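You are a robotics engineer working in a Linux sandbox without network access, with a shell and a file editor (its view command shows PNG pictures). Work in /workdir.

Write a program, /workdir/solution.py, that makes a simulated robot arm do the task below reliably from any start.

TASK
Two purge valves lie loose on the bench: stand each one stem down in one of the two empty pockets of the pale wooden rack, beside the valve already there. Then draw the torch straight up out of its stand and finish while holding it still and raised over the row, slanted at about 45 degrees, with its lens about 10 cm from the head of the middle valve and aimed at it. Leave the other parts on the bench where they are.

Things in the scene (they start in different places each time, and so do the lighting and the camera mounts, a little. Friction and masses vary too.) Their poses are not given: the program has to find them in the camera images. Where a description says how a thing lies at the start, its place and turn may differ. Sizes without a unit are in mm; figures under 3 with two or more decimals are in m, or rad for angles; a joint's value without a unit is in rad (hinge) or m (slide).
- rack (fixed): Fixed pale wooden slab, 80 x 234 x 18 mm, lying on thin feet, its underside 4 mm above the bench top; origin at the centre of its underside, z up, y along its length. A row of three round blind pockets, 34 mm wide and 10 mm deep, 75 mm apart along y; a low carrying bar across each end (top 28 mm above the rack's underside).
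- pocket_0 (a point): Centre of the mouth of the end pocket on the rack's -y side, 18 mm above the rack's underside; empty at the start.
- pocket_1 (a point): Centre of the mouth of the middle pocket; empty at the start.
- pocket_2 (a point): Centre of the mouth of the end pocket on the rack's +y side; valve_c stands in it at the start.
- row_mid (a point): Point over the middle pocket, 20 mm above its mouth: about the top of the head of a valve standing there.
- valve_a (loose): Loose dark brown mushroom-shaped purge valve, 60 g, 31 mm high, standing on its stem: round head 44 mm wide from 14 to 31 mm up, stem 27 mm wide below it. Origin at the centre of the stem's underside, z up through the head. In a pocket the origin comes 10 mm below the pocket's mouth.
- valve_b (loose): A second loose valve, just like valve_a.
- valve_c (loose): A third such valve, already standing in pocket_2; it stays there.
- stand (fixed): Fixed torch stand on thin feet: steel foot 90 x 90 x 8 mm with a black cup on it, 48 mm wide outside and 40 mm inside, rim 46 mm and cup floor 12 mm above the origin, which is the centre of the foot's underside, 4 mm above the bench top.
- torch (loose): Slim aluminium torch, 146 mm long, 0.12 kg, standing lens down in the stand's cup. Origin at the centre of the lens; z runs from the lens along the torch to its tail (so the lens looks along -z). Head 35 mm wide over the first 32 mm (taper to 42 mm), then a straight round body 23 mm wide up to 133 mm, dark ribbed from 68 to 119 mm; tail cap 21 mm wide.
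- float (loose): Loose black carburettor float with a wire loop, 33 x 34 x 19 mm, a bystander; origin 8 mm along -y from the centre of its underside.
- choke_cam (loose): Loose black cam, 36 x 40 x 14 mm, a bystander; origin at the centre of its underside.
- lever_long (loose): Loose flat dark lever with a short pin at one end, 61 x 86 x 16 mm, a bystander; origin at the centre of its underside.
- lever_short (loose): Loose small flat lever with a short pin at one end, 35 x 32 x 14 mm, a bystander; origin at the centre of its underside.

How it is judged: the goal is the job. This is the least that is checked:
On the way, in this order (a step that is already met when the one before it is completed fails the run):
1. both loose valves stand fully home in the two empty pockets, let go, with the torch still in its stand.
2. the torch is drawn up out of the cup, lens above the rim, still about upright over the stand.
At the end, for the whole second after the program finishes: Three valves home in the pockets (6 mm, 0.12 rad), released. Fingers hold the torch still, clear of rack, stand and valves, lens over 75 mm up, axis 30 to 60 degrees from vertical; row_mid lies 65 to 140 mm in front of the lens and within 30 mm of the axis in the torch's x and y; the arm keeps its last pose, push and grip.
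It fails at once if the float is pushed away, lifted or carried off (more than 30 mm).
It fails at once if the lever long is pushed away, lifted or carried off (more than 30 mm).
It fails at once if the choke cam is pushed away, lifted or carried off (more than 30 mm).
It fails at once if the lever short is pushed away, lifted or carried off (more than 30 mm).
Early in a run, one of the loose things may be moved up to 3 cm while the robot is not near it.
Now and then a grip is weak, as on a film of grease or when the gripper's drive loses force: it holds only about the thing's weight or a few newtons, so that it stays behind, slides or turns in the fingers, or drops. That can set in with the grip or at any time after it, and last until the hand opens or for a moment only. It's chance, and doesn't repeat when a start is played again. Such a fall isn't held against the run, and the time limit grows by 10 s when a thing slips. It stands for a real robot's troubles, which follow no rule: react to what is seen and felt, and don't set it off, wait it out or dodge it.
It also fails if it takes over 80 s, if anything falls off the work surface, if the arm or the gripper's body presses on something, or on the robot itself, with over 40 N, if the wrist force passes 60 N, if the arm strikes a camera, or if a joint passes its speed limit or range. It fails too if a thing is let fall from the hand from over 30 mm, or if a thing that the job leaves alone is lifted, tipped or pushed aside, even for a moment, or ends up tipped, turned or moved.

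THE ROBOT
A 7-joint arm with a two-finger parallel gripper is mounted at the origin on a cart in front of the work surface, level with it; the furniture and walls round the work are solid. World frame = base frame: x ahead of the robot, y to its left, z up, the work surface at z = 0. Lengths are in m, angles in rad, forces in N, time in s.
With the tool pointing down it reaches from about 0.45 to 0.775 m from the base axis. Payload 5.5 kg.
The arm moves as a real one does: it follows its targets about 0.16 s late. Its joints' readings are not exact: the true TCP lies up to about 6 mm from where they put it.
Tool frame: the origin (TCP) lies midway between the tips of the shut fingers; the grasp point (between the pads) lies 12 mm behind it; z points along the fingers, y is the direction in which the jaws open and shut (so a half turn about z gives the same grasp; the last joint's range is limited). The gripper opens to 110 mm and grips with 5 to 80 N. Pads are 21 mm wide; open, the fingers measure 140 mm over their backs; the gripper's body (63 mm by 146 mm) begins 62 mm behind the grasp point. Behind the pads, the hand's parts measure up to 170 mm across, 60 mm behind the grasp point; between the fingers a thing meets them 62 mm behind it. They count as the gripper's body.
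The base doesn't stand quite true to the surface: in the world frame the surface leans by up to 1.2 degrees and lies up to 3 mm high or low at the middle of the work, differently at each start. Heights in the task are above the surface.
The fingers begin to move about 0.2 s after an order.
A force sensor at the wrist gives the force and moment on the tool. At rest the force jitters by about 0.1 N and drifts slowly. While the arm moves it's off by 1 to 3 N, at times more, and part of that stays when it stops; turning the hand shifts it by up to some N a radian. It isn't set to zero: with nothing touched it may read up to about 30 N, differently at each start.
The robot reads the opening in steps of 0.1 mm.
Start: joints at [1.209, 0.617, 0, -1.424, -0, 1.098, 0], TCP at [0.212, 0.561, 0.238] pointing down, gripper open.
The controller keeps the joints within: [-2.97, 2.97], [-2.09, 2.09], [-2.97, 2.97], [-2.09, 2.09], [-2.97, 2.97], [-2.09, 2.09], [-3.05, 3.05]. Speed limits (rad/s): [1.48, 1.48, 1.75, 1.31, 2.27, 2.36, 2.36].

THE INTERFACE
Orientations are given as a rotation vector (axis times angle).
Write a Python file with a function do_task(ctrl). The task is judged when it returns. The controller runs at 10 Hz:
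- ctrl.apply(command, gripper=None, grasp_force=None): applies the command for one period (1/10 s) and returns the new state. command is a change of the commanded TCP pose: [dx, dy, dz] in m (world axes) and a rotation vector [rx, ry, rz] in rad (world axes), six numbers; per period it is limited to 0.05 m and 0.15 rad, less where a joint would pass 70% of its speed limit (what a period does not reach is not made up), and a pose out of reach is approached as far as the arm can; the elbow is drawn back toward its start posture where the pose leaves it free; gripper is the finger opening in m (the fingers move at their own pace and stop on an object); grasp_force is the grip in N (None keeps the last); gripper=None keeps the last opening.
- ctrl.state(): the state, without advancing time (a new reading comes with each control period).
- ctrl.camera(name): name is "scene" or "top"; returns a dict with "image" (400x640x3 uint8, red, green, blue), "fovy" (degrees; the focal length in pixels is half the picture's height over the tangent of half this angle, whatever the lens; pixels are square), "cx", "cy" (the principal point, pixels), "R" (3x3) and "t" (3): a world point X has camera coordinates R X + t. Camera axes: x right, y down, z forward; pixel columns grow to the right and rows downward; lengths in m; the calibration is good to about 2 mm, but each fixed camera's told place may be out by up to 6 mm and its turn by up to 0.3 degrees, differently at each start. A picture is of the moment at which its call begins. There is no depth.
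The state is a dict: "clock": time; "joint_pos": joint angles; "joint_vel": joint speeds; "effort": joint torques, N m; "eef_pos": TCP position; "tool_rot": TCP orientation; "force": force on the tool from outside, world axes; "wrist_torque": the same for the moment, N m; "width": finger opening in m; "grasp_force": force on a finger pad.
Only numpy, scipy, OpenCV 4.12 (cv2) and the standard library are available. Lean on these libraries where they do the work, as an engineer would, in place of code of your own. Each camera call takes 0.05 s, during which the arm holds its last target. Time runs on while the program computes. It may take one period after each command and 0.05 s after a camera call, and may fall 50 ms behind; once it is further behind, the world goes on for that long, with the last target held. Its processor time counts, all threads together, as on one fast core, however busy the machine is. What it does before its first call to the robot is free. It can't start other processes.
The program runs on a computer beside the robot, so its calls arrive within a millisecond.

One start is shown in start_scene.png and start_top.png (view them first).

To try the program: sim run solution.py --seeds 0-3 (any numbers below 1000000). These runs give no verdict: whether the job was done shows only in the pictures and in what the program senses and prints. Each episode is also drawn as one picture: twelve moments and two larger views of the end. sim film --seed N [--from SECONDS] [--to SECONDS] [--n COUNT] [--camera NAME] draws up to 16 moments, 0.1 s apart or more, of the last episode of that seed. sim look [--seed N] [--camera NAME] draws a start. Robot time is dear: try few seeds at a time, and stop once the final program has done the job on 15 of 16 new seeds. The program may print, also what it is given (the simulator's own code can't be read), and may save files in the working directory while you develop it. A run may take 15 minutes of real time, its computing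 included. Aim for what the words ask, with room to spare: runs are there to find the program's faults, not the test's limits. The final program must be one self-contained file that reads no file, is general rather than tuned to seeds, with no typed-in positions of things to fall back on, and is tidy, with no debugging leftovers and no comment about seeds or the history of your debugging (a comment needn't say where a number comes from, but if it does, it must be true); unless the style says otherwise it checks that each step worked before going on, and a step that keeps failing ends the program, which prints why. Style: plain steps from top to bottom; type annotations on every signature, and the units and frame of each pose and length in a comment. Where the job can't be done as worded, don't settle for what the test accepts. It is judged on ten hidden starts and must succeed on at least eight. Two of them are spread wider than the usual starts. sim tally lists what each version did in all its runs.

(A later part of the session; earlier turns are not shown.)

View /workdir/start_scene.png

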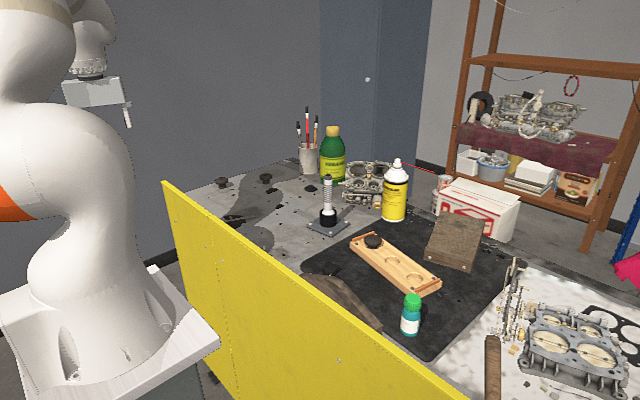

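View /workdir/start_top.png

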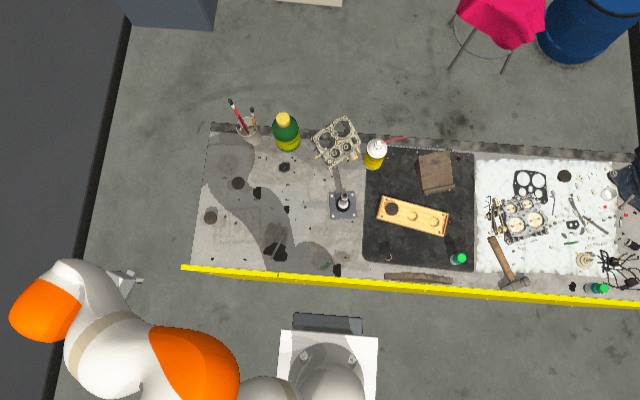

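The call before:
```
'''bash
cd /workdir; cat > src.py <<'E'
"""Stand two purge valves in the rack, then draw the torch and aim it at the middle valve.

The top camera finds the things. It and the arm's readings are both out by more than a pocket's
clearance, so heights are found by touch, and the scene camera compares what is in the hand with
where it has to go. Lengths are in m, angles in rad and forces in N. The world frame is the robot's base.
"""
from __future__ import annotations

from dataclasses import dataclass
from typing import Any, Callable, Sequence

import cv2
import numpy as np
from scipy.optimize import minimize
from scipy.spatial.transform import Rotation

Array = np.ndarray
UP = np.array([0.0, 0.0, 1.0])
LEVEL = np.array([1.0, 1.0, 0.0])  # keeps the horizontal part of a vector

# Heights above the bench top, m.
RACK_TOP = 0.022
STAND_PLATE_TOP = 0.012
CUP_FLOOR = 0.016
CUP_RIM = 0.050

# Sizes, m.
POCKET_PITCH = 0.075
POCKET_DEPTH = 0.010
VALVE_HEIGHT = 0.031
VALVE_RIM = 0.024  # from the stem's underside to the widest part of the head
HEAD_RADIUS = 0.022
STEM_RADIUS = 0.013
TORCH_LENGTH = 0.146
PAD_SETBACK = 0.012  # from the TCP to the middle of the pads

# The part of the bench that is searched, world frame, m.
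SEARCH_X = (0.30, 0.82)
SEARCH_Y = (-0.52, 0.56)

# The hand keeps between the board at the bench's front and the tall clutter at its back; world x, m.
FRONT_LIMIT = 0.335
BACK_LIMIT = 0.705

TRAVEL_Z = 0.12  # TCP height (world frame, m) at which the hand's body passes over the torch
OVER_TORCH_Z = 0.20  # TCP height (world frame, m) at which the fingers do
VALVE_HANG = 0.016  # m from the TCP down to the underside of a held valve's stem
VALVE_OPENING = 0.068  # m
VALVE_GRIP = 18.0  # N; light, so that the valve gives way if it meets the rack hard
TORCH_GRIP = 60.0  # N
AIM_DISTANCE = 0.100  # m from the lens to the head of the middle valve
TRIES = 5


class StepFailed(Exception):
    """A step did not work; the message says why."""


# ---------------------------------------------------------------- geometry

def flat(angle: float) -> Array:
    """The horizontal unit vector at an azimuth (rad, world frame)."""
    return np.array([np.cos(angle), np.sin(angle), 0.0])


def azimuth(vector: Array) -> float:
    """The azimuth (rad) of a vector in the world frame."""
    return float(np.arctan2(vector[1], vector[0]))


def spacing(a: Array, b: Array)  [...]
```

        rim = (along < half_length + border) & (across < half_width + border) & ~strip
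        scores.append(cv2.filter2D(plan.astype(np.float32), -1, strip / strip.sum() - rim / rim.sum()))
    return np.max(scores, axis=0), headings[np.argmax(scores, axis=0)]


# ---------------------------------------------------------------- finding things

@dataclass(eq=False)
class Valve:
    """A loose valve as the cameras see it."""

    origin: Array  # middle of the stem's underside by the top camera, world frame, m
    axis: Array  # unit vector from the stem to the head, world axes
    shift: Array  # pixels from where that puts it in the scene picture to where it is seen there
    side_fit: float  # how clear it is in the scene picture, 0 to 1
    fit: float  # how much it looks like a valve, 0 to 1
    fallen: bool = False  # it has left its first place and may rest on something


@dataclass
class Bench:
    """What is known of the bench. Points are in the world frame, m."""

    top: View  # the first pictures, with the arm out of the way
    scene: View
    lookout: Array  # the TCP's position when they were taken
    pockets: Array  # the three mouths, by the top camera
    scene_pockets: Array  # the same by the scene camera
    filled: list[int]  # the pockets that hold a valve
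    stand: Array  # the bench under the stand's middle, by the top camera
    valves: list[Valve]  # those still loose
    felt: list[tuple[Array, Array]]  # points that were touched: by the top camera, and by the arm's readings
    hand_shift: Array  # pixels from where the scene camera should see the hand to where it does

    def for_arm(self, point: Array) -> tuple[Array, float]:
        """Where the arm's readings should put a point of the top camera, and how far its height may be out (m)."""
        if not self.felt:
            return point, 0.018
        seen, felt = min(self.felt, key=lambda pair: spacing(pair[0], point))
        return point + felt - seen, 0.004 + 0.025 * spacing(seen, point)

    def scene_shift(self) -> Array:
        """Pixels from where the top camera's points should be in the scene picture to about where they are."""
        return self.scene.project(self.scene_pockets[1]) - self.scene.project(self.pockets[1])


def fit_rack(view: View, middle: Array, heading: float, reach: float) -> Array:
    """Mouths of pockets 0, 1 and 2 (world frame, m) from the rack's silhouette in one picture.

    middle is within reach (pixels) of the middle mouth (world frame, m); heading is about the row's azimuth (rad).
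    """
    row = flat(heading)
    rot = np.column_stack([np.cross(row, UP), row, UP])
    wood = [box(middle, rot, (-0.040, -0.117, -0.018), (0.040, 0.117, 0.0)),
            box(middle, rot, (-0.035, 0.110, 0.0), (0.035, 0.117, 0.010)),
            box(middle, rot, (-0.035, -0.117, 0.0), (0.035, -0.110, 0.010))]
    pixels, normals = outline(view, wood, valve_parts(middle + POCKET_PITCH * row - POCKET_DEPTH * UP))
    feature = -warmth(view.image)
    shift, fit = match_hollow(feature, pixels, normals, reach, 30.0)
    if fit < 0.25:
        raise StepFailed("the rack's outline is not clear in the picture")

    # An affine warp of the outline takes up the bench's lean and the camera's errors.
    centre = view.project(middle)
    basis = np.column_stack([np.ones(len(pixels)), (pixels - centre) / 40])
    design = np.hstack([basis * normals[:, :1], basis * normals[:, 1:]])
    warp = np.array([shift[0], 0, 0, shift[1], 0, 0])
    prior = np.diag([0, 0.5, 0.5, 0, 0.5, 0.5])
    for span in (3.0, 2.0, 1.5, 1.5):
        offsets = np.arange(-span, span + 0.01, 0.1)
        moved = pixels + basis @ warp.reshape(2, 3).T
        steps = edge_steps(feature, moved + offsets[:, None, None] * normals, normals)
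        crest = np.maximum(steps - 0.6 * steps.max(axis=0), 0) + 1e-6
        miss = offsets @ crest / crest.sum(axis=0)
        weight = np.clip(steps.max(axis=0) / 30, 0, 1) / (1 + (3 * miss / span) ** 2)
        warp += np.linalg.solve(design.T * weight @ design + prior, design.T @ (weight * miss) - prior @ warp)
    mouths = view.project(middle + np.outer([-1, 0, 1], POCKET_PITCH * row))
    mouths += np.column_stack([np.ones(3), (mouths - centre) / 40]) @ warp.reshape(2, 3).T
    return np.array([view.at_height(mouth, RACK_TOP) for mouth in mouths])


def find_pockets(top: View, scene: View) -> tuple[Array, Array]:
    """Mouths of pockets 0, 1 and 2 as the top and as the scene camera place them (world frame, m)."""
    cell = 0.005
    plan, points = top.plan(RACK_TOP, cell)
    red, blue = plan[..., 0], plan[..., 2]
    wood = ((red - blue > 0.2 * red) & (blue > 0.35 * red)) * np.clip(red / 200, 0, 1)
    score, headings = best_strips(wood, cell, 0.117, 0.040)
    peak = peaks(score, 1, 1)[0]
    if score[peak] < 0.25:
        raise StepFailed("the rack is not in the top picture")
    middle, heading = points[peak], headings[peak]
    ends = [brightness(top.colour(middle + 0.02 * UP + side * POCKET_PITCH * flat(heading), 0.012)) for side in (-1, 1)]
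    if ends[0] < ends[1]:  # pocket 2 is at the end that holds a dark valve
        heading += np.pi
    for _ in range(2):
        pockets = fit_rack(top, middle, heading, 2.0)
        middle, heading = pockets[1], azimuth(pockets[2] - pockets[0])
    return pockets, fit_rack(scene, middle, heading, 9.0)


def find_stand(top: View) -> Array:
    """The point of the bench under the stand's middle (world frame, m): four white screws round a black cup."""
    cell = 0.003
    plan, points = top.plan(STAND_PLATE_TOP, cell)
    light = brightness(plan)
    spots = np.clip(cv2.morphologyEx(plan.min(axis=-1), cv2.MORPH_TOPHAT, np.ones((6, 6))) / 70, 0, 1)
    spots = cv2.GaussianBlur(spots, (0, 0), 0.7)
    busy = np.clip(cv2.morphologyEx(light, cv2.MORPH_GRADIENT, np.ones((2, 2))) / 40, 0, 1)
    score = np.zeros_like(light)
    for turn in np.radians(np.arange(0, 90, 5)):
        sides = turn + np.arange(4) * np.pi / 2
        screws = [shifted(spots, 0.051 / cell * flat(a + np.pi / 4)) for a in sides]
        plate = [shifted(busy, 0.039 / cell * flat(a + b)) for a in sides for b in (-0.35, 0.35)]
        three = (np.sum(screws, axis=0) - 0.7 * np.min(screws, axis=0)) / 3.3  # the torch may hide one
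        score = np.maximum(score, three - 0.7 * np.mean(plate, axis=0))
    darkest = cv2.erode(light, np.ones((3, 3)))
    cup = np.mean([shifted(darkest, 0.022 / cell * flat(a)) for a in np.radians(np.arange(0, 360, 30))], axis=0)
    score *= np.clip((130 - cup) / 70, 0, 1) * (points[..., 0] < BACK_LIMIT + 0.02)
    if score.max() < 0.3:
        raise StepFailed("the torch stand is not in the top picture")
    return points[peaks(score, 1, 1)[0]] * LEVEL


def valve_likeness(colours: Array, top: View, pockets: Array) -> Array:
    """From 0 to 1: how like colours are to the valve in pocket 2, which shows a valve's colour in this light."""
    ratio = np.log((colours + 1) / top.colour(pockets[2] + 0.02 * UP, 0.012))
    shade = brightness(ratio)
    tint = np.linalg.norm(ratio - shade[..., None], axis=-1)
    return np.exp(-(tint / 0.2) ** 2 - (shade / np.where(shade > 0, 0.5, 0.75)) ** 2)


def valve_from_side(scene: View, origin: Array, axis: Array, shift: Array, reach: float) -> tuple[Array, float]:
    """A dark valve's shift (pixels) from a pose (world frame, m) in the scene picture, and the fit from 0 to 1.

    It is sought within reach (pixels) of the given shift.
    """
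    pixels, normals = outline(scene, valve_parts(origin, axis))
    more, fit = match_hollow(np.log(scene.light + 30), pixels + shift, normals, reach, 0.3)
    return shift + more, fit


def fit_valve(top: View, scene: View, pockets: Array, spot: Array, axis: Array, reach: float, shift: Array) -> Valve:
    """The valve with a given axis that best fits both pictures within reach (pixels) of a spot (world frame, m).

    shift is about what the scene picture adds to the top camera's points (pixels).
    """
    rim_height = VALVE_RIM * axis[2] - np.vstack(valve_parts(np.zeros(3), axis))[:, 2].min()
    rim_height += RACK_TOP * over_rack(pockets, spot)
    rim = top.at_height(top.project(spot), rim_height)
    move, top_fit = match_edges(top, *outline(top, valve_parts(rim - VALVE_RIM * axis, axis)), reach)
    origin = top.at_height(top.project(rim) + move, rim_height) - VALVE_RIM * axis
    shift, side_fit = valve_from_side(scene, origin, axis, shift, 4.0)
    return Valve(origin, axis, shift, side_fit, top_fit * np.sqrt(max(side_fit, 0.1)))


def find_standing_valves(top: View, scene: View, bench: Bench) -> list[Valve]:
    """Round heads outside the rack's pockets, likeliest valve first."""
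    cell = 0.003
    plan, points = top.plan(VALVE_RIM, cell)
    light, inner = brightness(plan), disc_mean(plan, 11)
    inner_light = brightness(inner)
    score = np.zeros_like(light)
    for angle in np.linspace(0, 2 * np.pi, 20, endpoint=False):
        inside, outside = (np.abs(shifted(light, r / cell * flat(angle)) - inner_light) for r in (0.017, 0.027))
        score += np.clip((outside - 2 * inside) / (0.25 * inner_light + 5), -1, 1) / 20
    score *= valve_likeness(inner, bench.top, bench.pockets)
    for pocket in bench.pockets:
        score[spacing(points, pocket) < 0.03] = 0
    valves = []
    for peak in peaks(score, 6, 14):
        valves.append(fit_valve(top, scene, bench.pockets, points[peak], UP, 1.5, bench.scene_shift()))
        valves[-1].fit *= score[peak]
    return sorted(valves, key=lambda valve: -valve.fit)


def changes(top: View, bench: Bench, z: float, cell: float) -> tuple[Array, Array, Array]:
    """A plan at height z (m) in cells (m), how much each cell has changed (0 to 1), and its world point (m)."""
    plan, points = top.plan(z, cell)
    change = np.clip((np.abs(plan - bench.top.plan(z, cell)[0]).max(axis=-1) - 6) / 12, 0, 1)
    for pocket in bench.pockets[bench.filled]:
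        change[spacing(points, pocket) < 0.03] = 0
    return plan, change, points


def find_valves_again(top: View, scene: View, bench: Bench) -> list[Valve]:
    """The loose valves in any pose: where they were, or where the picture has changed."""
    plan, change, points = changes(top, bench, VALVE_RIM, 0.003)
    likeness = valve_likeness(disc_mean(plan, 7), bench.top, bench.pockets)
    spots = [points[peak] for peak in peaks(disc_mean(change, 9) * likeness, 3, 12) if disc_mean(change, 9)[peak] > 0.4]
    spots += [valve.origin + VALVE_RIM * valve.axis for valve in bench.valves]
    lying = [np.cos(0.35) * flat(a) + np.sin(0.35) * UP for a in np.radians(np.arange(0, 360, 15))]
    found = []
    for spot in spots:
        poses = [fit_valve(top, scene, bench.pockets, spot, axis, 3.0, bench.scene_shift()) for axis in [UP, -UP, *lying]]
        print("  poses", spot.round(3), np.round([p.fit for p in poses], 2))  #D
        valve = max(poses, key=lambda pose: pose.fit)
        valve.fit *= valve_likeness(top.colour(valve.origin + 0.02 * valve.axis, 0.008), bench.top, bench.pockets)
        valve.fallen = not any(spacing(valve.origin, v.origin) < 0.035 and not v.fallen for v in bench.valves)
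        found.append(valve)
    found.sort(key=lambda valve: -valve.fit)
    distinct = [v for i, v in enumerate(found) if all(spacing(v.origin, w.origin) > 0.03 for w in found[:i])]
    print("  again", [(v.origin.round(3), v.axis.round(2), round(v.fit, 2)) for v in distinct])  #D
    valves = [valve for valve in distinct if valve.fit > 0.12][:3 - len(bench.filled)]
    if not valves:
        raise StepFailed("no loose valve is to be seen")
    return valves


def find_fallen_torch(top: View, scene: View, bench: Bench) -> tuple[Array, Array]:
    """Lens (world frame, m) and direction to the tail of the torch where it has fallen."""
    def lens_and_axis(pose: Array) -> tuple[Array, Array]:
        axis = np.cos(pose[4]) * flat(pose[3]) + np.sin(pose[4]) * UP
        return pose[:3] - TORCH_LENGTH / 2 * axis, axis

    def misfit(pose: Array) -> float:
        parts = torch_parts(*lens_and_axis(pose))
        total = 30 * max(0.0, -0.003 - np.vstack(parts)[:, 2].min())  # it cannot lie below the bench
        for view, shift in ((top, np.zeros(2)), (scene, bench.scene_shift())):
            pixels, normals = outline(view, parts)
            total -= crispness(view, (pixels + shift)[None], normals)[0] / 2
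        return total

    cell = 0.004
    _, change, points = changes(top, bench, 0.015, cell)
    score, headings = best_strips(change, cell, TORCH_LENGTH / 2, 0.015)
    guesses = []
    for peak in peaks(score, 3, 12):
        for heading in headings[peak] + np.add.outer([0, np.pi], [-0.1, 0, 0.1]).ravel():
            pose = np.r_[points[peak], heading, -0.06]
            move, _ = match_edges(top, *outline(top, torch_parts(*lens_and_axis(pose))), 4.0)
            pixel = top.project(pose[:3]) + move
            guesses += [np.r_[top.at_height(pixel, z), heading, pitch] for z, pitch in (
                (0.015, -0.06), (0.028, -0.25), (0.028, 0.15), (0.037, -0.06), (0.04, -0.4), (0.04, 0.35), (0.055, 0.0))]
    guess = min(guesses, key=misfit)
    simplex = guess + np.vstack([np.zeros(5), np.diag([0.003, 0.003, 0.004, 0.05, 0.06])])
    best = minimize(misfit, guess, method="Nelder-Mead", options={"initial_simplex": simplex, "maxfev": 120})
    print("  fallen torch", best.x.round(3), best.fun)  #D
    if best.fun > -0.3:
        raise StepFailed("the torch is not to be seen")
    return lens_and_axis(best.x)


# ---------------------------------------------------------------- the arm

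LINKS = (0.36, 0.0, 0.42, 0.0, 0.40, 0.0, 0.284)  # m from each joint to the next, or to the TCP
JOINT_AXES = np.array([[0, 0, 1], [0, 1, 0], [0, 0, 1], [0, -1, 0], [0, 0, 1], [0, 1, 0], [0, 0, 1]], float)
JOINT_SPEEDS = np.array([1.48, 1.48, 1.75, 1.31, 2.27, 2.36, 2.36])  # rad/s
PERIOD = 0.1  # s
TOUCH_SPEED = 0.007  # m/s; the arm is stiff, so contact is made slowly
TOUCH_FORCE = 2.5  # N
STIFFNESS = 40000.0  # N/m, roughly, of the arm against the bench


def leaning(angle: float, toward: float) -> Array:
    """Rotation vector (rad, world axes) that tips the hand's back by an angle toward an azimuth (rad)."""
    return angle * np.cross(UP, flat(toward))


def tool_rotation(yaw: float, lean: Array) -> Rotation:
    """Tool axes: pointing down with the jaws along azimuth yaw (rad), then turned by lean (rad, world axes)."""
    jaws = flat(yaw)
    return Rotation.from_rotvec(lean) * Rotation.from_matrix(np.column_stack([np.cross(jaws, -UP), jaws, -UP]))


def jacobian(joints: Array) -> Array:
    """TCP velocity (m/s and rad/s, world axes) for unit speed of each joint, at joint angles in rad."""
    rot, point, columns = np.eye(3), np.zeros(3), []
    for turn, axis, link in zip(Rotation.from_rotvec(JOINT_AXES * joints[:, None]).as_matrix(), JOINT_AXES, LINKS):
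        columns.append((point, rot @ axis))
        rot = rot @ turn
        point = point + rot[:, 2] * link
    origins, axes = np.array(columns).transpose(1, 0, 2)
    return np.hstack([np.cross(axes, point - origins), axes]).T


def arc(start: Array, end: Array, share: float) -> Array:
    """A point of the path from start to end (world frame, m) that sweeps round the robot's base."""
    polar = np.array([[np.hypot(*p[:2]), azimuth(p), p[2]] for p in (start, end)])
    radius, angle, z = polar[0] + share * (polar[1] - polar[0])
    return radius * flat(angle) + z * UP


class Arm:
    """Keeps the commanded pose: the TCP by the arm's readings (world frame, m), yaw and lean (rad)."""

    def __init__(self, ctrl: Any) -> None:
        self.ctrl = ctrl
        self.state = ctrl.state()
        self.tcp = np.array(self.state["eef_pos"])
        self.rot = Rotation.from_rotvec(self.state["tool_rot"])
        self.yaw = wrap(azimuth(self.rot.as_matrix()[:, 1]), azimuth(self.tcp) - np.pi / 2, 2 * np.pi)
        self.lean = np.zeros(3)
        self.held_width = 0.0  # opening (m) when the thing in the hand was gripped; zero if there is none

    def say(self, message: str) -> None:
        """Print a message with the time."""
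        print(f"{self.state['clock']:.1f} s: {message}.")

    def step(self, tcp: Array, rot: Rotation | None = None, opening: float | None = None,
             grip: float | None = None) -> None:
        """Command a pose (world frame, m), and perhaps an opening (m) and a grip (N), for one period."""
        rot = self.rot if rot is None else rot
        self.state = self.ctrl.apply(np.r_[tcp - self.tcp, (rot * self.rot.inv()).as_rotvec()], opening, grip)
        self.tcp, self.rot = np.array(tcp), rot
        if self.state["width"] < self.held_width / 2:
            self.held_width = 0.0
            raise StepFailed("it slipped out of the fingers")

    def wait(self, seconds: float) -> Array:
        """Hold still; returns the mean wrist force (N, world axes)."""
        forces = []
        for _ in range(round(seconds / PERIOD)):
            self.step(self.tcp)
            forces.append(self.state["force"])
        return np.mean(forces, axis=0)

    def open(self, opening: float) -> None:
        """Let go of anything held and set the fingers to an opening (m)."""
        self.held_width = 0.0
        self.step(self.tcp, opening=opening)
        self.wait(0.4)

    def grip(self, force: float, least: float, most: float) -> None:
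        """Close with a force (N) and check that the thing gripped is from least to most wide (m)."""
        self.step(self.tcp, opening=most + 0.006, grip=force)
        self.step(self.tcp, opening=most)
        self.step(self.tcp, opening=0.0)
        self.wait(0.3)
        print(f"  width {self.state['width'] * 1e3:.1f}")  #D
        if not least < self.state["width"] < most:
            raise StepFailed(f"the fingers closed to {self.state['width'] * 1000:.1f} mm, which is the wrong width")
        self.held_width = self.state["width"]

    def move(self, tcp: Array, yaw: float | None = None, lean: Array | None = None, speed: float = 0.45,
             opening: float | None = None, settle: bool = True, reach: float = 0.0) -> None:
        """Go smoothly to a pose (world frame, m and rad) at up to speed (m/s).

        The hand turns about the point that lies reach (m) ahead of the TCP.
        """
        yaw = self.yaw if yaw is None else yaw
        lean = self.lean if lean is None else lean
        start_yaw, start_lean = self.yaw, self.lean
        start = self.tcp + self.rot.apply(reach * UP)
        end = tcp + tool_rotation(yaw, lean).apply(reach * UP)

        def pose(time: float) -> tuple[Array, Rotation, float, Array]:
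            share = time * time * (3 - 2 * time)
            now_yaw, now_lean = start_yaw + share * (yaw - start_yaw), start_lean + share * (lean - start_lean)
            rot = tool_rotation(now_yaw, now_lean)
            return arc(start, end, share) - rot.apply(reach * UP), rot, now_yaw, now_lean

        length = np.linalg.norm(end - start)
        turn = max(abs(yaw - start_yaw), 1.8 * np.linalg.norm(lean - start_lean))
        periods = np.ceil(max(1.5 * length / speed, 2 * np.sqrt(length), 1.1 * turn, PERIOD) / PERIOD)
        time = 0.0
        while time < 1 - 1e-6:
            # Slow down wherever a joint would come near the speed at which the controller cuts commands short.
            stride = min(1 / periods, 1 - time)
            point, rot, _, _ = pose(time + stride)
            twist = np.r_[point - self.tcp, (rot * self.rot.inv()).as_rotvec()] / PERIOD
            rates = np.linalg.lstsq(jacobian(np.array(self.state["joint_pos"])), twist, rcond=None)[0]
            time += stride / np.clip(np.max(np.abs(rates) / JOINT_SPEEDS) / 0.55, 1, 8)
            point, rot, self.yaw, self.lean = pose(time)
            self.step(point, rot, opening)
        if settle:
            self.settle()

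    def settle(self) -> None:
        """Wait for the arm to arrive, and make up what the controller may have cut from the commands."""
        goal, rot = self.tcp, self.rot
        for _ in range(25):
            self.step(goal, rot)
            tcp, actual = np.array(self.state["eef_pos"]), Rotation.from_rotvec(self.state["tool_rot"])
            if np.linalg.norm(goal - tcp) < 0.0005 and (rot * actual.inv()).magnitude() < 0.004:
                return
            if np.max(np.abs(self.state["joint_vel"])) < 0.005:
                self.tcp, self.rot = tcp, actual
        raise StepFailed("the arm does not reach its target")

    def touch_down(self, lowest: float, speed: float = TOUCH_SPEED) -> tuple[float, Array]:
        """Sink at speed (m/s) until something pushes back, or to TCP height lowest (world frame, m), and ease off.

        Returns the TCP height reached (m) and the push (N, world axes), which is zero if nothing was met.
        """
        quiet = [self.wait(0.1)] * 3
        while self.tcp[2] > lowest:
            self.step(np.r_[self.tcp[:2], max(self.tcp[2] - speed * PERIOD, lowest)])
            push = self.state["force"] - np.median(quiet[-6:-1], axis=0)
            if push[2] > TOUCH_FORCE or np.hypot(*push[:2]) > TOUCH_FORCE:
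                z = self.state["eef_pos"][2]
                self.step(np.r_[self.tcp[:2], z + 0.003])
                self.step(np.r_[self.tcp[:2], z + 0.001])
                return z + push[2] / STIFFNESS, push
            quiet.append(self.state["force"])
        return lowest, np.zeros(3)


def choose_yaw(arm: Arm, bench: Bench, spot: Array, wanted: float, opening: float, low: Array) -> float:
    """Azimuth of the jaws (rad) near wanted that keeps the hand clear at a spot (world frame, m).

    low holds world points (m) that the fingers must miss when they stand at an opening (m).
    """
    line = np.outer(np.arange(-0.1, 0.1, 0.005) + spot[1], [0, 1, 0])
    low = np.vstack([low, line + [FRONT_LIMIT, 0, 0]])
    tall = np.vstack([rings(bench.stand, UP, [(0.0, 0.015)]), line + [BACK_LIMIT, 0, 0]])

    def cost(yaw: float) -> float:
        axes = np.column_stack([flat(yaw), flat(yaw + np.pi / 2)])
        total = np.sin(yaw - wanted) ** 2 + 0.05 * abs(yaw - arm.yaw)
        for points, half, room in ((low, (opening / 2 + 0.015, 0.0105), 0.008), (tall, (0.078, 0.032), 0.02)):
            beyond = np.abs((points - spot) @ axes) - half
            gap = np.min(np.linalg.norm(np.maximum(beyond, 0), axis=1) + np.minimum(beyond.max(axis=1), 0))
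            total += 3 * max(0.0, 1 - gap / room) ** 2
        return total

    return min(azimuth(spot) + np.pi / 2 + np.radians(np.arange(-120, 121, 5)), key=cost)


def travel(arm: Arm, bench: Bench, goal: Array, yaw: float, speed: float = 0.45, opening: float | None = None) -> None:
    """Rise, cross the bench round or over the torch, and stop high over goal (world frame, m), jaws at yaw (rad)."""
    def clear(route: list[Array]) -> bool:
        path = np.array([arc(a, b, s) for a, b in zip([arm.tcp, *route], route) for s in np.linspace(0, 1, 30)])
        detours_fit = all(np.hypot(*via[:2]) > 0.44 and via[0] < BACK_LIMIT - 0.05 for via in route[:-1])
        return detours_fit and np.min(spacing(path, bench.stand)) > 0.075

    end = np.r_[goal[:2], max(goal[2], TRAVEL_Z)]
    beside = [bench.stand + side * flat(azimuth(bench.stand)) + TRAVEL_Z * UP for side in (-0.09, 0.09, -0.11, 0.11)]
    route = next(filter(clear, [[end], *([via, end] for via in beside)]), None)
    height = TRAVEL_Z
    if route is None:
        height = OVER_TORCH_Z + VALVE_HANG
        route = [np.r_[goal[:2], max(goal[2], height)]]
    if arm.tcp[2] < height - 0.001 or arm.lean.any():
        arm.move(np.r_[arm.tcp[:2], max(height, arm.tcp[2])], speed=speed, settle=False)
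        arm.move(arm.tcp, lean=np.zeros(3), settle=False)
    for i, point in enumerate(route):
        arm.move(point, arm.yaw + (yaw - arm.yaw) / (len(route) - i), speed=speed, opening=opening, settle=False)


def look_from_afar(arm: Arm, bench: Bench) -> tuple[View, View]:
    """Let go, take the arm back to where it hides nothing, and take a top and a scene picture."""
    arm.open(max(arm.state["width"], 0.054))
    travel(arm, bench, bench.lookout, azimuth(bench.lookout) + np.pi / 2)
    arm.settle()
    return View(arm.ctrl, "top"), View(arm.ctrl, "scene")


def measure_hand_shift(arm: Arm, bench: Bench, opening: float) -> None:
    """Move the fingers to an opening (m) and see from the change where the hand is in the scene picture."""
    before, was = View(arm.ctrl, "scene"), arm.state["width"]
    arm.open(opening)
    after = View(arm.ctrl, "scene")
    change = np.clip((np.abs(after.light - before.light) - 4) / 15, 0, 1)
    tcp, rot = np.array(arm.state["eef_pos"]), arm.rot.as_matrix()
    pixels, normals = outline(after, finger_parts(tcp, rot, was) + finger_parts(tcp, rot, arm.state["width"]))
    near_tips = pixels[:, 1] > after.project(tcp + 0.04 * UP)[1]
    shift, fit = match_hollow(-change, pixels[near_tips], normals[near_tips], 7.0, 0.7)
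    print(f"  hand shift {shift.round(1)} fit {fit:.2f}")  #D
    if fit > 0.35:
        bench.hand_shift = shift


# ---------------------------------------------------------------- the valves

def rack_points(bench: Bench, half_width: float, along: Sequence[float]) -> Array:
    """World points (m) of lines across the rack, half_width (m) to each side, at places along it (m)."""
    row = flat(azimuth(bench.pockets[2] - bench.pockets[0]))
    return np.array([bench.pockets[1] + a * row + b * np.cross(row, UP)
                     for a in along for b in np.linspace(-half_width, half_width, 11)])


def things_beside(bench: Bench, valve: Valve) -> Array:
    """World points (m) of the known things other than a valve that stand as high as its head."""
    heads = [*bench.pockets[bench.filled], *(other.origin for other in bench.valves if other is not valve)]
    points = [rings(head, UP, [(0.0, HEAD_RADIUS)]) for head in heads] + [rings(bench.stand, UP, [(0.0, 0.05)])]
    if not over_rack(bench.pockets, valve.origin):
        points.append(rack_points(bench, 0.040, np.linspace(-0.117, 0.117, 30)))
    return np.vstack(points)


def follow_valves(arm: Arm, bench: Bench) -> None:
    """Update the places of the standing valves that the arm does not hide, in case one has been moved."""
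    seen = find_standing_valves(View(arm.ctrl, "top"), View(arm.ctrl, "scene"), bench)
    for i, valve in enumerate(bench.valves):
        near = [v for v in seen if v.fit > 0.75 * valve.fit and spacing(v.origin, valve.origin) < 0.04]
        print("  follow", [(round(v.fit, 2), round(spacing(v.origin, valve.origin) * 1e3)) for v in near])  #D
        if near and not valve.fallen and spacing(near[0].origin, valve.origin) > 0.003:
            bench.valves[i] = near[0]


def check_valve_unmoved(scene: View, valve: Valve) -> None:
    """Check that the scene camera still sees a valve where it was."""
    near_shift, near_fit = valve_from_side(scene, valve.origin, UP, valve.shift, 1.0)
    _, far_fit = valve_from_side(scene, valve.origin, UP, valve.shift, 10.0)
    print(f"  hover {near_fit:.2f} {far_fit:.2f} was {valve.side_fit:.2f} {(near_shift - valve.shift).round(1)}")  #D
    if np.linalg.norm(near_shift - valve.shift) > 1.2 or near_fit < max(far_fit - 0.08, 0.5 * valve.side_fit):
        raise StepFailed("the valve is no longer where it was seen")


def grip_valve(arm: Arm) -> None:
    """Close on a valve's head."""
    arm.grip(VALVE_GRIP, 0.037, 0.046)


def pick_valve(arm: Arm, bench: Bench, valve: Valve, may_have_moved: bool) -> None:
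    """Feel for the top of a standing valve and grip its head."""
    head = valve.origin + VALVE_HEIGHT * UP
    spot, doubt = bench.for_arm(head)
    doubt += 0.012 * valve.fallen
    sight = flat(azimuth(spot - bench.scene.eye))
    yaw = choose_yaw(arm, bench, head, azimuth(sight) + np.pi / 2, VALVE_OPENING, things_beside(bench, valve))
    travel(arm, bench, spot, yaw, opening=VALVE_OPENING)
    arm.move(spot + 0.05 * UP)
    if may_have_moved:
        check_valve_unmoved(View(arm.ctrl, "scene"), valve)
    measure_hand_shift(arm, bench, 0.0)

    def corrected(point: Array, trust_along_sight: float) -> Array:
        error = bench.scene.at_height(bench.scene.project(head) + valve.shift - bench.hand_shift, point[2]) - point
        error -= (1 - trust_along_sight) * (error @ sight) * sight
        return point + error if valve.side_fit > 0.4 and np.linalg.norm(error) < 0.025 else point

    # The scene camera tells left from right at once, and near from far when the height has been felt.
    spot = corrected(spot, 0.0)
    arm.move(spot + doubt * UP)
    level, push = arm.touch_down(spot[2] - doubt - 0.004)
    if not push.any():
        raise StepFailed("no valve was felt under the fingers")
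    centre = corrected(np.r_[spot[:2], level], 0.75)
    print(f"  head {(head * 1e3).round(1)} level {level * 1e3:.1f} vs {spot[2] * 1e3:.1f} error {((centre - spot) * 1e3).round(1)} push {push.round(1)}")  #D
    if not valve.fallen:
        bench.felt.append((head, centre))

    arm.step(arm.tcp + 0.002 * UP, opening=VALVE_OPENING)
    arm.move(centre + 0.005 * UP, settle=False)
    arm.wait(0.1)
    arm.move(centre - (VALVE_HEIGHT - VALVE_HANG) * UP)
    grip_valve(arm)


def stem_on_rack(arm: Arm, bench: Bench) -> tuple[Array | None, float]:
    """Where the scene camera places the held valve's stem as it rests on the rack (world frame, m), if it sees it.

    Also returns how far the valve has slid up in the fingers (m).
    """
    scene = View(arm.ctrl, "scene")
    tcp, rot = np.array(arm.state["eef_pos"]), arm.rot.as_matrix()
    fingers = finger_parts(tcp, rot, arm.state["width"])
    cocked = arm.state["width"] < arm.held_width - 0.001  # a head that tips between the pads lets them close
    fits = []
    for tip in np.arange(-0.6, 0.61, 0.15) if cocked else [0.0]:
        axis = Rotation.from_rotvec(tip * rot[:, 0]).apply(UP)
        origin = tcp + (VALVE_RIM - VALVE_HANG) * UP - VALVE_RIM * axis
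        pixels, normals = outline(scene, valve_parts(origin, axis), fingers)
        lower = normals[:, 1] > -0.5  # the part that has wood behind it
        shift, fit = match_hollow(warmth(scene.image), pixels[lower] + bench.hand_shift, normals[lower], 8.0, 40.0)
        fits.append((fit, tip, origin, shift))
    fit, tip, origin, shift = max(fits, key=lambda entry: entry[0])
    print(f"  stem shift {shift.round(1)} fit {fit:.2f} tip {tip:.2f}")  #D
    if fit < 0.3:
        return None, 0.0
    stem = scene.at_height(scene.project(origin) + bench.hand_shift + shift, RACK_TOP + STEM_RADIUS * abs(np.sin(tip)))
    rise = scene.project(origin + 0.001 * UP) - scene.project(origin)
    return stem, 0.001 * shift[1] / rise[1]


def sink_valve(arm: Arm, goal: Array, sight: Array) -> None:
    """Sink the held valve into the pocket; with the TCP at goal (world frame, m) its stem is in the mouth.

    The chamfer pushes toward the pocket. On flat wood, places round goal are tried, mostly along the line of sight.
    """
    aside = np.cross(sight, UP)
    search = [0.006 * sight, -0.006 * sight, 0.006 * aside, -0.006 * aside, 0.011 * sight, -0.011 * sight]
    arm.move(arm.tcp + 0.002 * UP, settle=False)
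    arm.move(goal + 0.002 * UP)
    for _ in range(12):
        z, push = arm.touch_down(goal[2] - POCKET_DEPTH + 0.0007)
        depth, sideways = goal[2] - z, push * LEVEL
        print(f"  depth {depth * 1e3:.1f} push {push.round(1)}")  #D
        if depth > POCKET_DEPTH - 0.002:
            return
        if depth > 0.0006 and np.linalg.norm(sideways) > 0.25 * push[2]:
            arm.move(arm.tcp + 0.002 * sideways / np.linalg.norm(sideways))
        elif depth > 0.004:  # the stem is in, and the fingertips have met the rack
            return
        elif search:
            arm.move(np.r_[arm.tcp[:2], goal[2] + 0.0015], settle=False)
            arm.move(goal + search.pop(0) + 0.0015 * UP)
        else:
            break
    raise StepFailed("the stem does not go into the pocket")


def seat_valve(arm: Arm, bench: Bench, index: int) -> None:
    """Carry the held valve to a pocket, stand it there and let go."""
    pocket = bench.pockets[index]
    sight = flat(azimuth(pocket - bench.scene.eye))
    across = flat(azimuth(bench.pockets[2] - bench.pockets[0]) + np.pi / 2)
    beside = -0.025 * np.sign(across @ sight) * across
    low = np.vstack([rack_points(bench, 0.035, (-0.110, -0.117)),
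                     *(rings(mouth, UP, [(0.0, HEAD_RADIUS)]) for mouth in bench.pockets[bench.filled])])
    yaw = choose_yaw(arm, bench, pocket, azimuth(sight) + np.pi / 2, 0.054, low)

    # Rest the stem on the wood beside the pocket: at a known height, one camera can place it.
    spot, doubt = bench.for_arm(pocket + beside + VALVE_HANG * UP)
    travel(arm, bench, spot, yaw, speed=0.35)
    arm.move(spot + (doubt + 0.007) * UP)  # the valve may have slid down a little
    for _ in range(TRIES):
        level, push = arm.touch_down(spot[2] - doubt - VALVE_HANG - 0.004)
        if not push.any():
            raise StepFailed("the rack was not felt under the valve")
        arm.move(np.r_[arm.tcp[:2], level])
        stem, slid = stem_on_rack(arm, bench)
        print(f"  rack level {level * 1e3:.1f} expected {spot[2] * 1e3:.1f} slid {slid * 1e3:.1f} push {push.round(1)}")  #D
        if slid < 0.009:
            break
        arm.say("the valve slid up in the fingers, so it is gripped anew")
        arm.open(0.056)
        arm.move(arm.tcp + min(slid, VALVE_HANG) * UP)
        grip_valve(arm)
        arm.move(arm.tcp + 0.003 * UP)
    else:
        raise StepFailed("the valve keeps sliding in the fingers")

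    goal = arm.tcp + (-beside if stem is None else (bench.scene_pockets[index] - stem) * LEVEL)
    print(f"  correction {((goal - arm.tcp + beside) * 1e3).round(1)} yaw {np.degrees(yaw):.0f}")  #D
    sink_valve(arm, goal, sight)
    if arm.state["width"] > arm.held_width - 0.001:
        bench.felt.append((pocket, np.r_[arm.tcp[:2], level - VALVE_HANG + slid * (abs(slid) > 0.004)]))
    arm.open(0.054)
    arm.move(np.r_[arm.tcp[:2], TRAVEL_Z], settle=False)


def valve_is_home(scene: View, bench: Bench, index: int) -> bool:
    """Whether the scene picture shows a valve standing fully down in a pocket."""
    mouth = bench.scene_pockets[index]
    stem_in_view = rings(mouth, UP, [(-0.0035, STEM_RADIUS), (0.008, STEM_RADIUS)])
    pixels, normals = outline(scene, [valve_parts(mouth - POCKET_DEPTH * UP)[0], stem_in_view])
    shift, fit = match_hollow(warmth(scene.image), pixels, normals, 6.0, 40.0)
    print(f"  home {index} shift {shift.round(1)} fit {fit:.2f}")  #D
    return fit > 0.3 and abs(shift[0]) < 2.5 and -1.2 < shift[1] < 2.2


def free_spot(top: View, bench: Bench, valve: Valve) -> Array:
    """A bare point of the bench (world frame, m) near where a valve was first felt, with room for the hand to its left."""
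    plan, points = top.plan(0.0, 0.005)
    clutter = disc_mean(cv2.morphologyEx(brightness(plan), cv2.MORPH_GRADIENT, np.ones((2, 2))), 17)
    home = bench.felt[0][0] if bench.felt else valve.origin
    cost = clutter / 100 + spacing(points, home) + (points[..., 1] > home[1])
    cost += (points[..., 0] < FRONT_LIMIT + 0.13) + (points[..., 0] > BACK_LIMIT - 0.10)
    for thing in things_beside(bench, valve)[::4]:
        offset = thing - points
        cost += 0.2 * ((np.abs(offset[..., 0]) < 0.085) & (offset[..., 1] > -0.04) & (offset[..., 1] < 0.15))
    return points[peaks(-cost, 1, 1)[0]]


def turn_valve_up(arm: Arm, bench: Bench, valve: Valve, top: View) -> None:
    """Set a valve that lies on its side on its stem, or one that stands on its head on its side."""
    site, site_doubt = bench.for_arm(free_spot(top, bench, valve))
    if valve.axis[2] > 0:
        hold, doubt = bench.for_arm(valve.origin + VALVE_RIM * valve.axis)
        away, slant, widths = azimuth(-valve.axis), 0.0, (0.034, 0.046)
    else:
        hold, doubt = bench.for_arm(valve.origin + 0.005 * valve.axis)
        away, slant, widths = -np.pi / 2, 0.6, (0.018, 0.032)

    # Grip across the valve, with the jaws' axis as the hinge about which it will be turned.
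    yaw = wrap(away + np.pi / 2, azimuth(hold), np.pi)
    lean = leaning(slant, away + np.pi)
    tcp = hold + tool_rotation(yaw, lean).apply(0.009 * UP)
    travel(arm, bench, tcp, yaw, opening=0.062)
    arm.move(tcp + (doubt + 0.004) * UP, lean=lean)
    arm.touch_down(tcp[2])
    arm.grip(VALVE_GRIP, *widths)

    # Swing it round so that the hand tips to the left, clear of the board and the clutter.
    swing = wrap(np.pi / 2 - away, -np.pi / 2 - yaw, 2 * np.pi)
    travel(arm, bench, site, yaw + swing, speed=0.35)
    arm.move(site + (site_doubt + 0.028) * UP, lean=leaning(1.0, np.pi / 2))
    _, push = arm.touch_down(site[2] + 0.006)
    print(f"  turned up at {site.round(3)} tcp {arm.tcp.round(3)} push {push.round(1)}")  #D
    arm.open(0.062)
    arm.move(arm.tcp + 0.03 * UP - arm.rot.apply(0.02 * UP), settle=False)


def fill_pocket(arm: Arm, bench: Bench, index: int) -> None:
    """Stand a loose valve in a pocket, and look for the valves anew after any mishap."""
    top = bench.top
    for attempt in range(TRIES):
        valve = min(bench.valves, key=lambda v: spacing(v.origin, arm.tcp) + (v.axis[2] < 0.9))
        try:
            if valve.axis[2] < 0.9:
                arm.say("a valve has fallen over and is turned up")
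                turn_valve_up(arm, bench, valve, top)
            else:
                pick_valve(arm, bench, valve, may_have_moved=attempt < 2 and not valve.fallen)
                seat_valve(arm, bench, index)
                if not valve_is_home(View(arm.ctrl, "scene"), bench, index):
                    raise StepFailed("the valve is not seen in its pocket")
                bench.valves.remove(valve)
                break
        except StepFailed as why:
            arm.say(f"pocket {index}: {why}")
        top, scene = look_from_afar(arm, bench)
        if valve_is_home(scene, bench, index):
            bench.valves.remove(valve)
            break
        bench.valves = find_valves_again(top, scene, bench)
    else:
        raise StepFailed(f"pocket {index} could not be filled in {TRIES} tries")
    bench.filled.append(index)
    arm.say(f"a valve is home in pocket {index}")


# ---------------------------------------------------------------- the torch

@dataclass
class Hold:
    """How the torch lies in the hand."""

    length: float  # m from the middle of the pads to the lens
    turn: float  # rad about the jaws' axis, from pointing the way the fingers do


def see_hold(arm: Arm, bench: Bench, expected: Hold, cameras: Sequence[str], most_turn: float) -> Hold:
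    """How the cameras see the torch in the hand, turned by at most most_turn (rad) from what is expected."""
    slides = np.arange(-0.014, 0.050, 0.002)
    turns = expected.turn + np.arange(-most_turn, most_turn + 1e-6, 0.05)
    tcp, rot = np.array(arm.state["eef_pos"]), arm.rot.as_matrix()
    score = np.zeros((len(turns), len(slides)))
    for name in cameras:
        view = View(arm.ctrl, name)
        shift = bench.hand_shift if name == "scene" else view.project(tcp) - view.project(bench.for_arm(tcp)[0])
        for i, turn in enumerate(turns):
            axis = Rotation.from_rotvec(turn * rot[:, 1]).apply(-rot[:, 2])
            lens = tcp - PAD_SETBACK * rot[:, 2] - expected.length * axis
            in_fingers = rings(lens, axis, [(expected.length - 0.02, 0.02), (0.16, 0.02)])
            pixels, normals = outline(view, torch_parts(lens, axis), [in_fingers])
            if len(pixels) > 0:
                moves = view.project(lens - np.outer(slides, axis)) - view.project(lens)
                aside = moves[-1, ::-1] * [1, -1] / np.linalg.norm(moves[-1])
                moves = shift + moves[:, None] + np.outer(np.arange(-1.5, 1.6, 0.5), aside)
                fits = crispness(view, pixels + moves.reshape(-1, 1, 2), normals).reshape(len(slides), -1)
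                score[i] += fits.max(axis=1) / len(cameras)
    i, j = peaks(score - 0.15 * np.abs(turns - expected.turn)[:, None] - np.abs(slides), 1, 1)[0]
    print(f"  in hand slide {slides[j] * 1e3:.0f} turn {turns[i]:.2f} fit {score[i, j]:.2f}")  #D
    return Hold(expected.length + slides[j], turns[i]) if score[i, j] > 0.3 else expected


def torch_shift(bench: Bench) -> tuple[Array, float]:
    """Pixels from where the top camera puts the stand in the first scene picture to where it is, and the fit."""
    cup = rings(bench.stand, UP, [(STAND_PLATE_TOP, 0.024), (CUP_RIM, 0.024)])
    pixels, normals = outline(bench.scene, [*torch_parts(bench.stand + CUP_FLOOR * UP, UP), cup])
    return match_edges(bench.scene, pixels, normals, 7.0)


def torch_in_cup(scene: View, bench: Bench) -> bool:
    """Whether the torch's bright head shows in the mouth of the black cup."""
    shift, _ = torch_shift(bench)
    front = bench.stand - 0.024 * flat(azimuth(bench.stand - scene.eye))
    mouth, wall = (sample(scene.light, (scene.project(rings(point, UP, [(0.0, 0.008)])) + shift)[None]).mean()
                   for point in (bench.stand + CUP_RIM * UP, front + 0.028 * UP))
    print(f"  cup {mouth:.0f} {wall:.0f}")  #D
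    return mouth > 1.5 * wall + 15


def draw_torch(arm: Arm, bench: Bench) -> Hold:
    """Grip the torch from above and draw it straight up out of the cup."""
    hold = Hold(0.102, 0.0)
    body = bench.stand + (CUP_FLOOR + hold.length - PAD_SETBACK) * UP
    grasp, _ = bench.for_arm(body)
    sight = flat(azimuth(grasp - bench.scene.eye))
    arm.move(np.r_[arm.tcp[:2], max(OVER_TORCH_Z, arm.tcp[2])], opening=0.0, settle=False)
    arm.move(np.r_[grasp[:2], OVER_TORCH_Z], azimuth(sight) + 0.6)
    measure_hand_shift(arm, bench, 0.070)

    shift, fit = torch_shift(bench)
    aside = np.cross(sight, UP)
    error = (bench.scene.at_height(bench.scene.project(body) + shift - bench.hand_shift, grasp[2]) - grasp) @ aside
    print(f"  torch shift {shift.round(1)} fit {fit:.2f} error {error * 1e3:.1f}")  #D
    if fit > 0.4 and abs(error) < 0.012:
        grasp = grasp + error * aside
    arm.move(grasp, speed=0.15)

    # Close lightly and give way to the cup before gripping hard.
    free = arm.wait(0.2)
    arm.grip(12.0, 0.019, 0.030)
    for _ in range(6):
        push = (arm.wait(0.1) - free) * LEVEL
        print(f"  cup push {push.round(1)}")  #D
        if np.linalg.norm(push) < 1.2:
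            break
        arm.move(arm.tcp + 0.0015 * push / np.linalg.norm(push))
    arm.step(arm.tcp, grip=TORCH_GRIP)
    arm.wait(0.2)
    arm.move(arm.tcp + 0.065 * UP, speed=0.1)

    slid = see_hold(arm, bench, hold, ("scene",), 0.0).length - hold.length
    if slid > 0.014 or arm.state["grasp_force"] < TORCH_GRIP / 2:
        arm.say("the grip on the torch is weak, so it goes back into the cup")
        arm.step(arm.tcp, grip=8.0)
        z, _ = arm.touch_down(grasp[2] + slid + 0.005, speed=0.025)
        if z - grasp[2] - slid < 0.022:
            raise StepFailed("the torch has to be gripped anew")
        arm.say("it meets the rim, so it is kept in the hand")
        arm.step(arm.tcp, grip=TORCH_GRIP)
    arm.move(np.r_[arm.tcp[:2], grasp[2] + 0.095 + max(slid, 0.0)], settle=False)
    arm.say("the torch is out of its stand")
    return hold


def pick_up_torch(arm: Arm, bench: Bench, lens: Array, axis: Array) -> Hold:
    """Grip the fallen torch across its body and lift it; lens is in the world frame (m), axis points to the tail."""
    length = 0.075
    body, doubt = bench.for_arm(lens + length * axis)
    yaw = wrap(azimuth(axis) + np.pi / 2, azimuth(body), np.pi)
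    travel(arm, bench, body, yaw, opening=0.050)
    arm.move(body + (doubt + 0.008) * UP)
    arm.touch_down(body[2] - 0.009)
    arm.grip(TORCH_GRIP, 0.019, 0.030)
    arm.move(np.r_[arm.tcp[:2], 0.17], speed=0.2, settle=False)
    tail = arm.rot.inv().apply(axis)
    return Hold(length, float(np.arctan2(-tail[0], -tail[2])))


def aim_torch(arm: Arm, bench: Bench, first_hold: Hold) -> None:
    """Slant the held torch by 45 degrees, aim it at the middle valve and see that it keeps still."""
    target, _ = bench.for_arm(bench.pockets[1] + 0.020 * UP)

    def tail_toward(side: float) -> Array:
        return (flat(side) + UP) / np.sqrt(2)

    def wrist_strain(side: float) -> float:
        wrist = target + (AIM_DISTANCE + first_hold.length - PAD_SETBACK + LINKS[-1]) * tail_toward(side)
        return abs(np.hypot(*wrist[:2]) - 0.6)

    if abs(first_hold.turn) < np.pi / 4:
        # Held by the tail: the hand leans left, never into the clutter, and one finger lies under the torch.
        side = min(np.radians(np.arange(90, 136, 5)), key=wrist_strain)
        yaw, lean, turn = side, leaning(np.pi / 4, side), 0.0
    else:
        # Held across the body: the hand leans over the lens.
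        yaw, turn = np.pi * (arm.yaw > np.pi / 2), np.copysign(np.pi / 2, first_hold.turn)
        side = yaw - turn
        lean = leaning(np.pi / 4, side + np.pi)

    hold = first_hold
    for _ in range(TRIES):
        rot = tool_rotation(yaw, lean) * Rotation.from_rotvec([0.0, turn - hold.turn, 0.0])
        tcp = target + (AIM_DISTANCE + hold.length) * tail_toward(side) + rot.apply(PAD_SETBACK * UP)
        arm.move(tcp, yaw, (rot * tool_rotation(yaw, np.zeros(3)).inv()).as_rotvec(), speed=0.25,
                 reach=hold.length * np.cos(turn))
        arm.wait(0.3)
        seen = see_hold(arm, bench, first_hold, ("scene", "top"), 0.6)
        if abs(seen.length - hold.length) < 0.009 and abs(seen.turn - hold.turn) < 0.08:
            arm.wait(0.1)
            return
        arm.say("the torch has shifted in the fingers, so the aim is corrected")
        hold = seen
    raise StepFailed("the torch does not keep still in the fingers")


def shine_torch(arm: Arm, bench: Bench) -> None:
    """Take the torch and aim it, and take it again from wherever it is after any mishap."""
    fallen = None
    for _ in range(TRIES):
        try:
            hold = draw_torch(arm, bench) if fallen is None else pick_up_torch(arm, bench, *fallen)
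            aim_torch(arm, bench, hold)
            return
        except StepFailed as why:
            arm.say(f"torch: {why}")
        if arm.held_width and arm.lean.any():
            raise StepFailed("the torch is held in the air but could not be aimed")
        arm.open(0.060)
        arm.move(np.r_[arm.tcp[:2], max(OVER_TORCH_Z, arm.tcp[2])], lean=np.zeros(3))
        if not torch_in_cup(View(arm.ctrl, "scene"), bench):
            top, scene = look_from_afar(arm, bench)
            fallen = None if torch_in_cup(scene, bench) else find_fallen_torch(top, scene, bench)
    raise StepFailed(f"the torch could not be aimed in {TRIES} tries")


# ---------------------------------------------------------------- the job

def survey(arm: Arm) -> Bench:
    """Find the rack, the stand and the two loose valves while the arm is still out of the way."""
    top, scene = View(arm.ctrl, "top"), View(arm.ctrl, "scene")
    pockets, scene_pockets = find_pockets(top, scene)
    bench = Bench(top, scene, lookout=arm.tcp, pockets=pockets, scene_pockets=scene_pockets, filled=[2],
                  stand=find_stand(top), valves=[], felt=[], hand_shift=np.zeros(2))
    bench.valves = find_standing_valves(top, scene, bench)[:2]
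    print([round(float(v.fit), 2) for v in bench.valves])  #D
    if bench.valves[1].fit < 0.15:
        raise StepFailed("two loose valves are not to be seen")
    return bench


def do_task(ctrl: Any) -> None:
    """Do the job, or stop and say why."""
    cv2.setNumThreads(1)
    arm = Arm(ctrl)
    try:
        bench = survey(arm)
        fill_pocket(arm, bench, 1)
        follow_valves(arm, bench)
        if not bench.valves:
            bench.valves = find_valves_again(*look_from_afar(arm, bench), bench)
        fill_pocket(arm, bench, 0)
        shine_torch(arm, bench)
        scene = View(ctrl, "scene")
        if not all(valve_is_home(scene, bench, index) for index in range(3)):
            raise StepFailed("the torch is aimed, but not all three valves are seen home")
        arm.say("done: three valves are home and the torch is aimed at the middle one")
    except StepFailed as why:
        arm.say(f"stopped: {why}")
E
cat > go.sh <<'E'
cd /workdir; grep -v '#D$' src.py > solution.py; cat src.py $2 rec.py > dev.py
sim run dev.py --seeds $1 | tee o.txt | grep -v ' ID \|printed:\|drawn' | sed 's/peaks.*limit)://'
python3 - <<'P'
import re,os,pickle
for s,k in re.findall(r'seed (\d+):.*?ID (\d+)',open('o.txt').read(),re.S):
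    if os.path.exists(f'data/r_{k}.pkl'):
        os.rename(f'data/r_{k}.pkl',f'data/run{int(s):03d}.pkl')
        log,_=pickle.load(open(f'data/run{int(s):03d}.pkl','rb'));o=[];p=(0,0)
        for x in log:
            v=(round(x['width']*1e3,1),round(x['grasp_force']))
            if v[1]>0 and v[0]>10 and (abs(v[0]-p[0])>.4 or abs(v[1]-p[1])>3):o.append((round(x['clock'],1),*v))
            p=v
        print(s,o)
P
E
cat > tv3.py <<'E'
from src import *
import glob,pickle,time,io,contextlib
class C:
    def __init__(s,f): s.d=pickle.load(open(f,'rb'));s.k=0
    def camera(s,n): return s.d['cams'][n][s.k]
    def state(s): return s.d['state']
cv2.setNumThreads(1)
for f in sorted(glob.glob('data/s*.pkl')):
    c=C(f);a=Arm(c)
    with contextlib.redirect_stdout(io.StringIO()) as o:
        b=survey(a);c.k=1;t,s=View(c,'top'),View(c,'scene');t0=time.time();v=find_valves_again(t,s,b);t1=time.time();ic=torch_in_cup(s,b)
        al=find_standing_valves(t,s,b);h=valve_is_home(s,b,2),valve_is_home(s,b,1)
    L=o.getvalue().split('\n')
    print(f[6:9],np.round([x.fit for x in al[:3]],2),[(round(x.axis[2],1),round(float(x.fit),2)) for x in v].__repr__().replace('np.float64',''),'%.2f'%(t1-t0),L[-4:-1],ic,h[0],h[1])
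E
OPENBLAS_NUM_THREADS=1 python3 tv3.py
```

```text
000 [0.68 0.62 0.18] [((1.0), 0.77), ((1.0), 0.66)] 0.25 ['  cup 182 42', '  home 2 shift [-0.2  0.5] fit 0.71', '  home 1 shift [2.6 6.4] fit 0.19'] True True False
001 [0.89 0.87 0.11] [((1.0), 0.89), ((1.0), 0.87)] 0.24 ['  cup 215 28', '  home 2 shift [-0.6  0.5] fit 0.71', '  home 1 shift [ 3.9 -4.7] fit 0.07'] True True False
002 [0.72 0.57 0.27] [((1.0), 0.87), ((1.0), 0.75)] 0.21 ['  cup 181 27', '  home 2 shift [-0.4  0.2] fit 0.66', '  home 1 shift [-3.2  3.2] fit 0.15'] True True False
003 [0.88 0.83 0.26] [((1.0), 0.88), ((1.0), 0.84)] 0.22 ['  cup 191 25', '  home 2 shift [-1.1  0.5] fit 0.70', '  home 1 shift [ 5.4 -3.4] fit 0.09'] True True False
004 [0.91 0.79 0.13] [((1.0), 0.91), ((1.0), 0.79)] 0.21 ['  cup 188 35', '  home 2 shift [-0.3  0.2] fit 0.67', '  home 1 shift [ 4.  -2.3] fit 0.10'] True True False
005 [0.95 0.94 0.27] [((1.0), 0.95), ((1.0), 0.95)] 0.21 ['  cup 219 20', '  home 2 shift [-0.6  0.4] fit 0.79', '  home 1 shift [ 6.  -3.7] fit 0.08'] True True False
006 [0.83 0.83 0.28] [((1.0), 0.83), ((1.0), 0.82)] 0.22 ['  cup 188 38', '  home 2 shift [-0.3  0.3] fit 0.74', '  home 1 shift [-1.4 -6.2] fit 0.08'] True True False
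007 [0.8  0.65 0.23] [((1.0), 0.8), ((1.0), 0.68)] 0.21 ['  cup 182 39', '  home 2 shift [-0.6  0.4] fit 0.74', '  home 1 shift [ 2.9 -3.3] fit 0.09'] True True False
008 [0.85 0.76 0.24] [((1.0), 0.85), ((1.0), 0.76)] 0.21 ['  cup 211 39', '  home 2 shift [-0.3  0.6] fit 0.75', '  home 1 shift [ 3.5 -2.2] fit 0.09'] True True False
009 [0.82 0.69 0.14] [((1.0), 0.83), ((1.0), 0.72)] 0.21 ['  cup 182 19', '  home 2 shift [-0.6  0.3] fit 0.66', '  home 1 shift [ 4.  -3.3] fit 0.10'] True True False
010 [0.82 0.78 0.25] [((1.0), 0.82), ((1.0), 0.78)] 0.22 ['  cup 210 39', '  home 2 shift [-0.1  0.4] fit 0.76', '  home 1 shift [1.4 6.4] fit 0.08'] True True False
011 [0.85 0.67 0.24] [((1.0), 0.85), ((1.0), 0.74)] 0.21 ['  cup 191 33', '  home 2 shift [-0.5  0.5] fit 0.76', '  home 1 shift [-3.2 -6.4] fit 0.15'] True True False
012 [0.87 0.84 0.2 ] [((1.0), 0.87), ((1.0), 0.83)] 0.22 ['  cup 209 29', '  home 2 shift [-0.8  0.2] fit 0.89', '  home 1 shift [-3.7  6.4] fit 0.12'] True True False
013 [0.84 0.73 0.2 ] [((1.0), 0.84), ((1.0), 0.74)] 0.22 ['  cup 207 25', '  home 2 shift [-0.6  0.4] fit 0.83', '  home 1 shift [ 3.5 -3.9] fit 0.07'] True True False
014 [0.88 0.81 0.25] [((1.0), 0.88), ((1.0), 0.81)] 0.21 ['  cup 237 59', '  home 2 shift [-0.5  0.5] fit 0.60', '  home 1 shift [-2.6  3.3] fit 0.06'] True True False
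015 [0.91 0.89 0.4 ] [((1.0), 0.91), ((1.0), 0.9)] 0.22 ['  cup 195 19', '  home 2 shift [-0.4  0.4] fit 0.64', '  home 1 shift [-1.9  6.2] fit 0.20'] True True False
016 [0.8  0.63 0.16] [((1.0), 0.8), ((1.0), 0.65)] 0.21 ['  cup 187 20', '  home 2 shift [-0.7  1. ] fit 0.68', '  home 1 shift [ 3.2 -4.7] fit 0.11'] True True False
017 [0.73 0.72 0.26] [((1.0), 0.76), ((1.0), 0.74)] 0.22 ['  cup 173 25', '  home 2 shift [-0.1  0.5] fit 0.76', '  home 1 shift [ 6.4 -6.4] fit 0.21'] True True False
018 [0.87 0.76 0.22] [((1.0), 0.88), ((1.0), 0.76)] 0.22 ['  cup 181 46', '  home 2 shift [-0.8  0.4] fit 0.81', '  home 1 shift [1.5 6.4] fit 0.08'] True True False
019 [0.84 0.58 0.21] [((1.0), 0.84), ((1.0), 0.58)] 0.21 ['  cup 242 25', '  home 2 shift [-0.8  0.3] fit 0.91', '  home 1 shift [-3.3  6.4] fit 0.09'] True True False
020 [0.54 0.45 0.27] [((1.0), 0.68), ((1.0), 0.58)] 0.22 ['  cup 240 34', '  home 2 shift [-0.9  0.2] fit 0.68', '  home 1 shift [-2.7  4.4] fit 0.09'] True True False
021 [0.74 0.72 0.26] [((1.0), 0.74), ((1.0), 0.74)] 0.22 ['  cup 164 20', '  home 2 shift [-0.3  0.3] fit 0.75', '  home 1 shift [ 3.3 -2.3] fit 0.12'] True True False
022 [0.85 0.75 0.12] [((1.0), 0.85), ((1.0), 0.8)] 0.22 ['  cup 193 52', '  home 2 shift [-0.7  0.4] fit 0.60', '  home 1 shift [-4.7 -4.2] fit 0.07'] True True False
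023 [0.62 0.58 0.39] [((1.0), 0.77), ((1.0), 0.64)] 0.22 ['  cup 211 42', '  home 2 shift [-0.2  0.4] fit 0.75', '  home 1 shift [-3.1 -2.5] fit 0.14'] True True False
```

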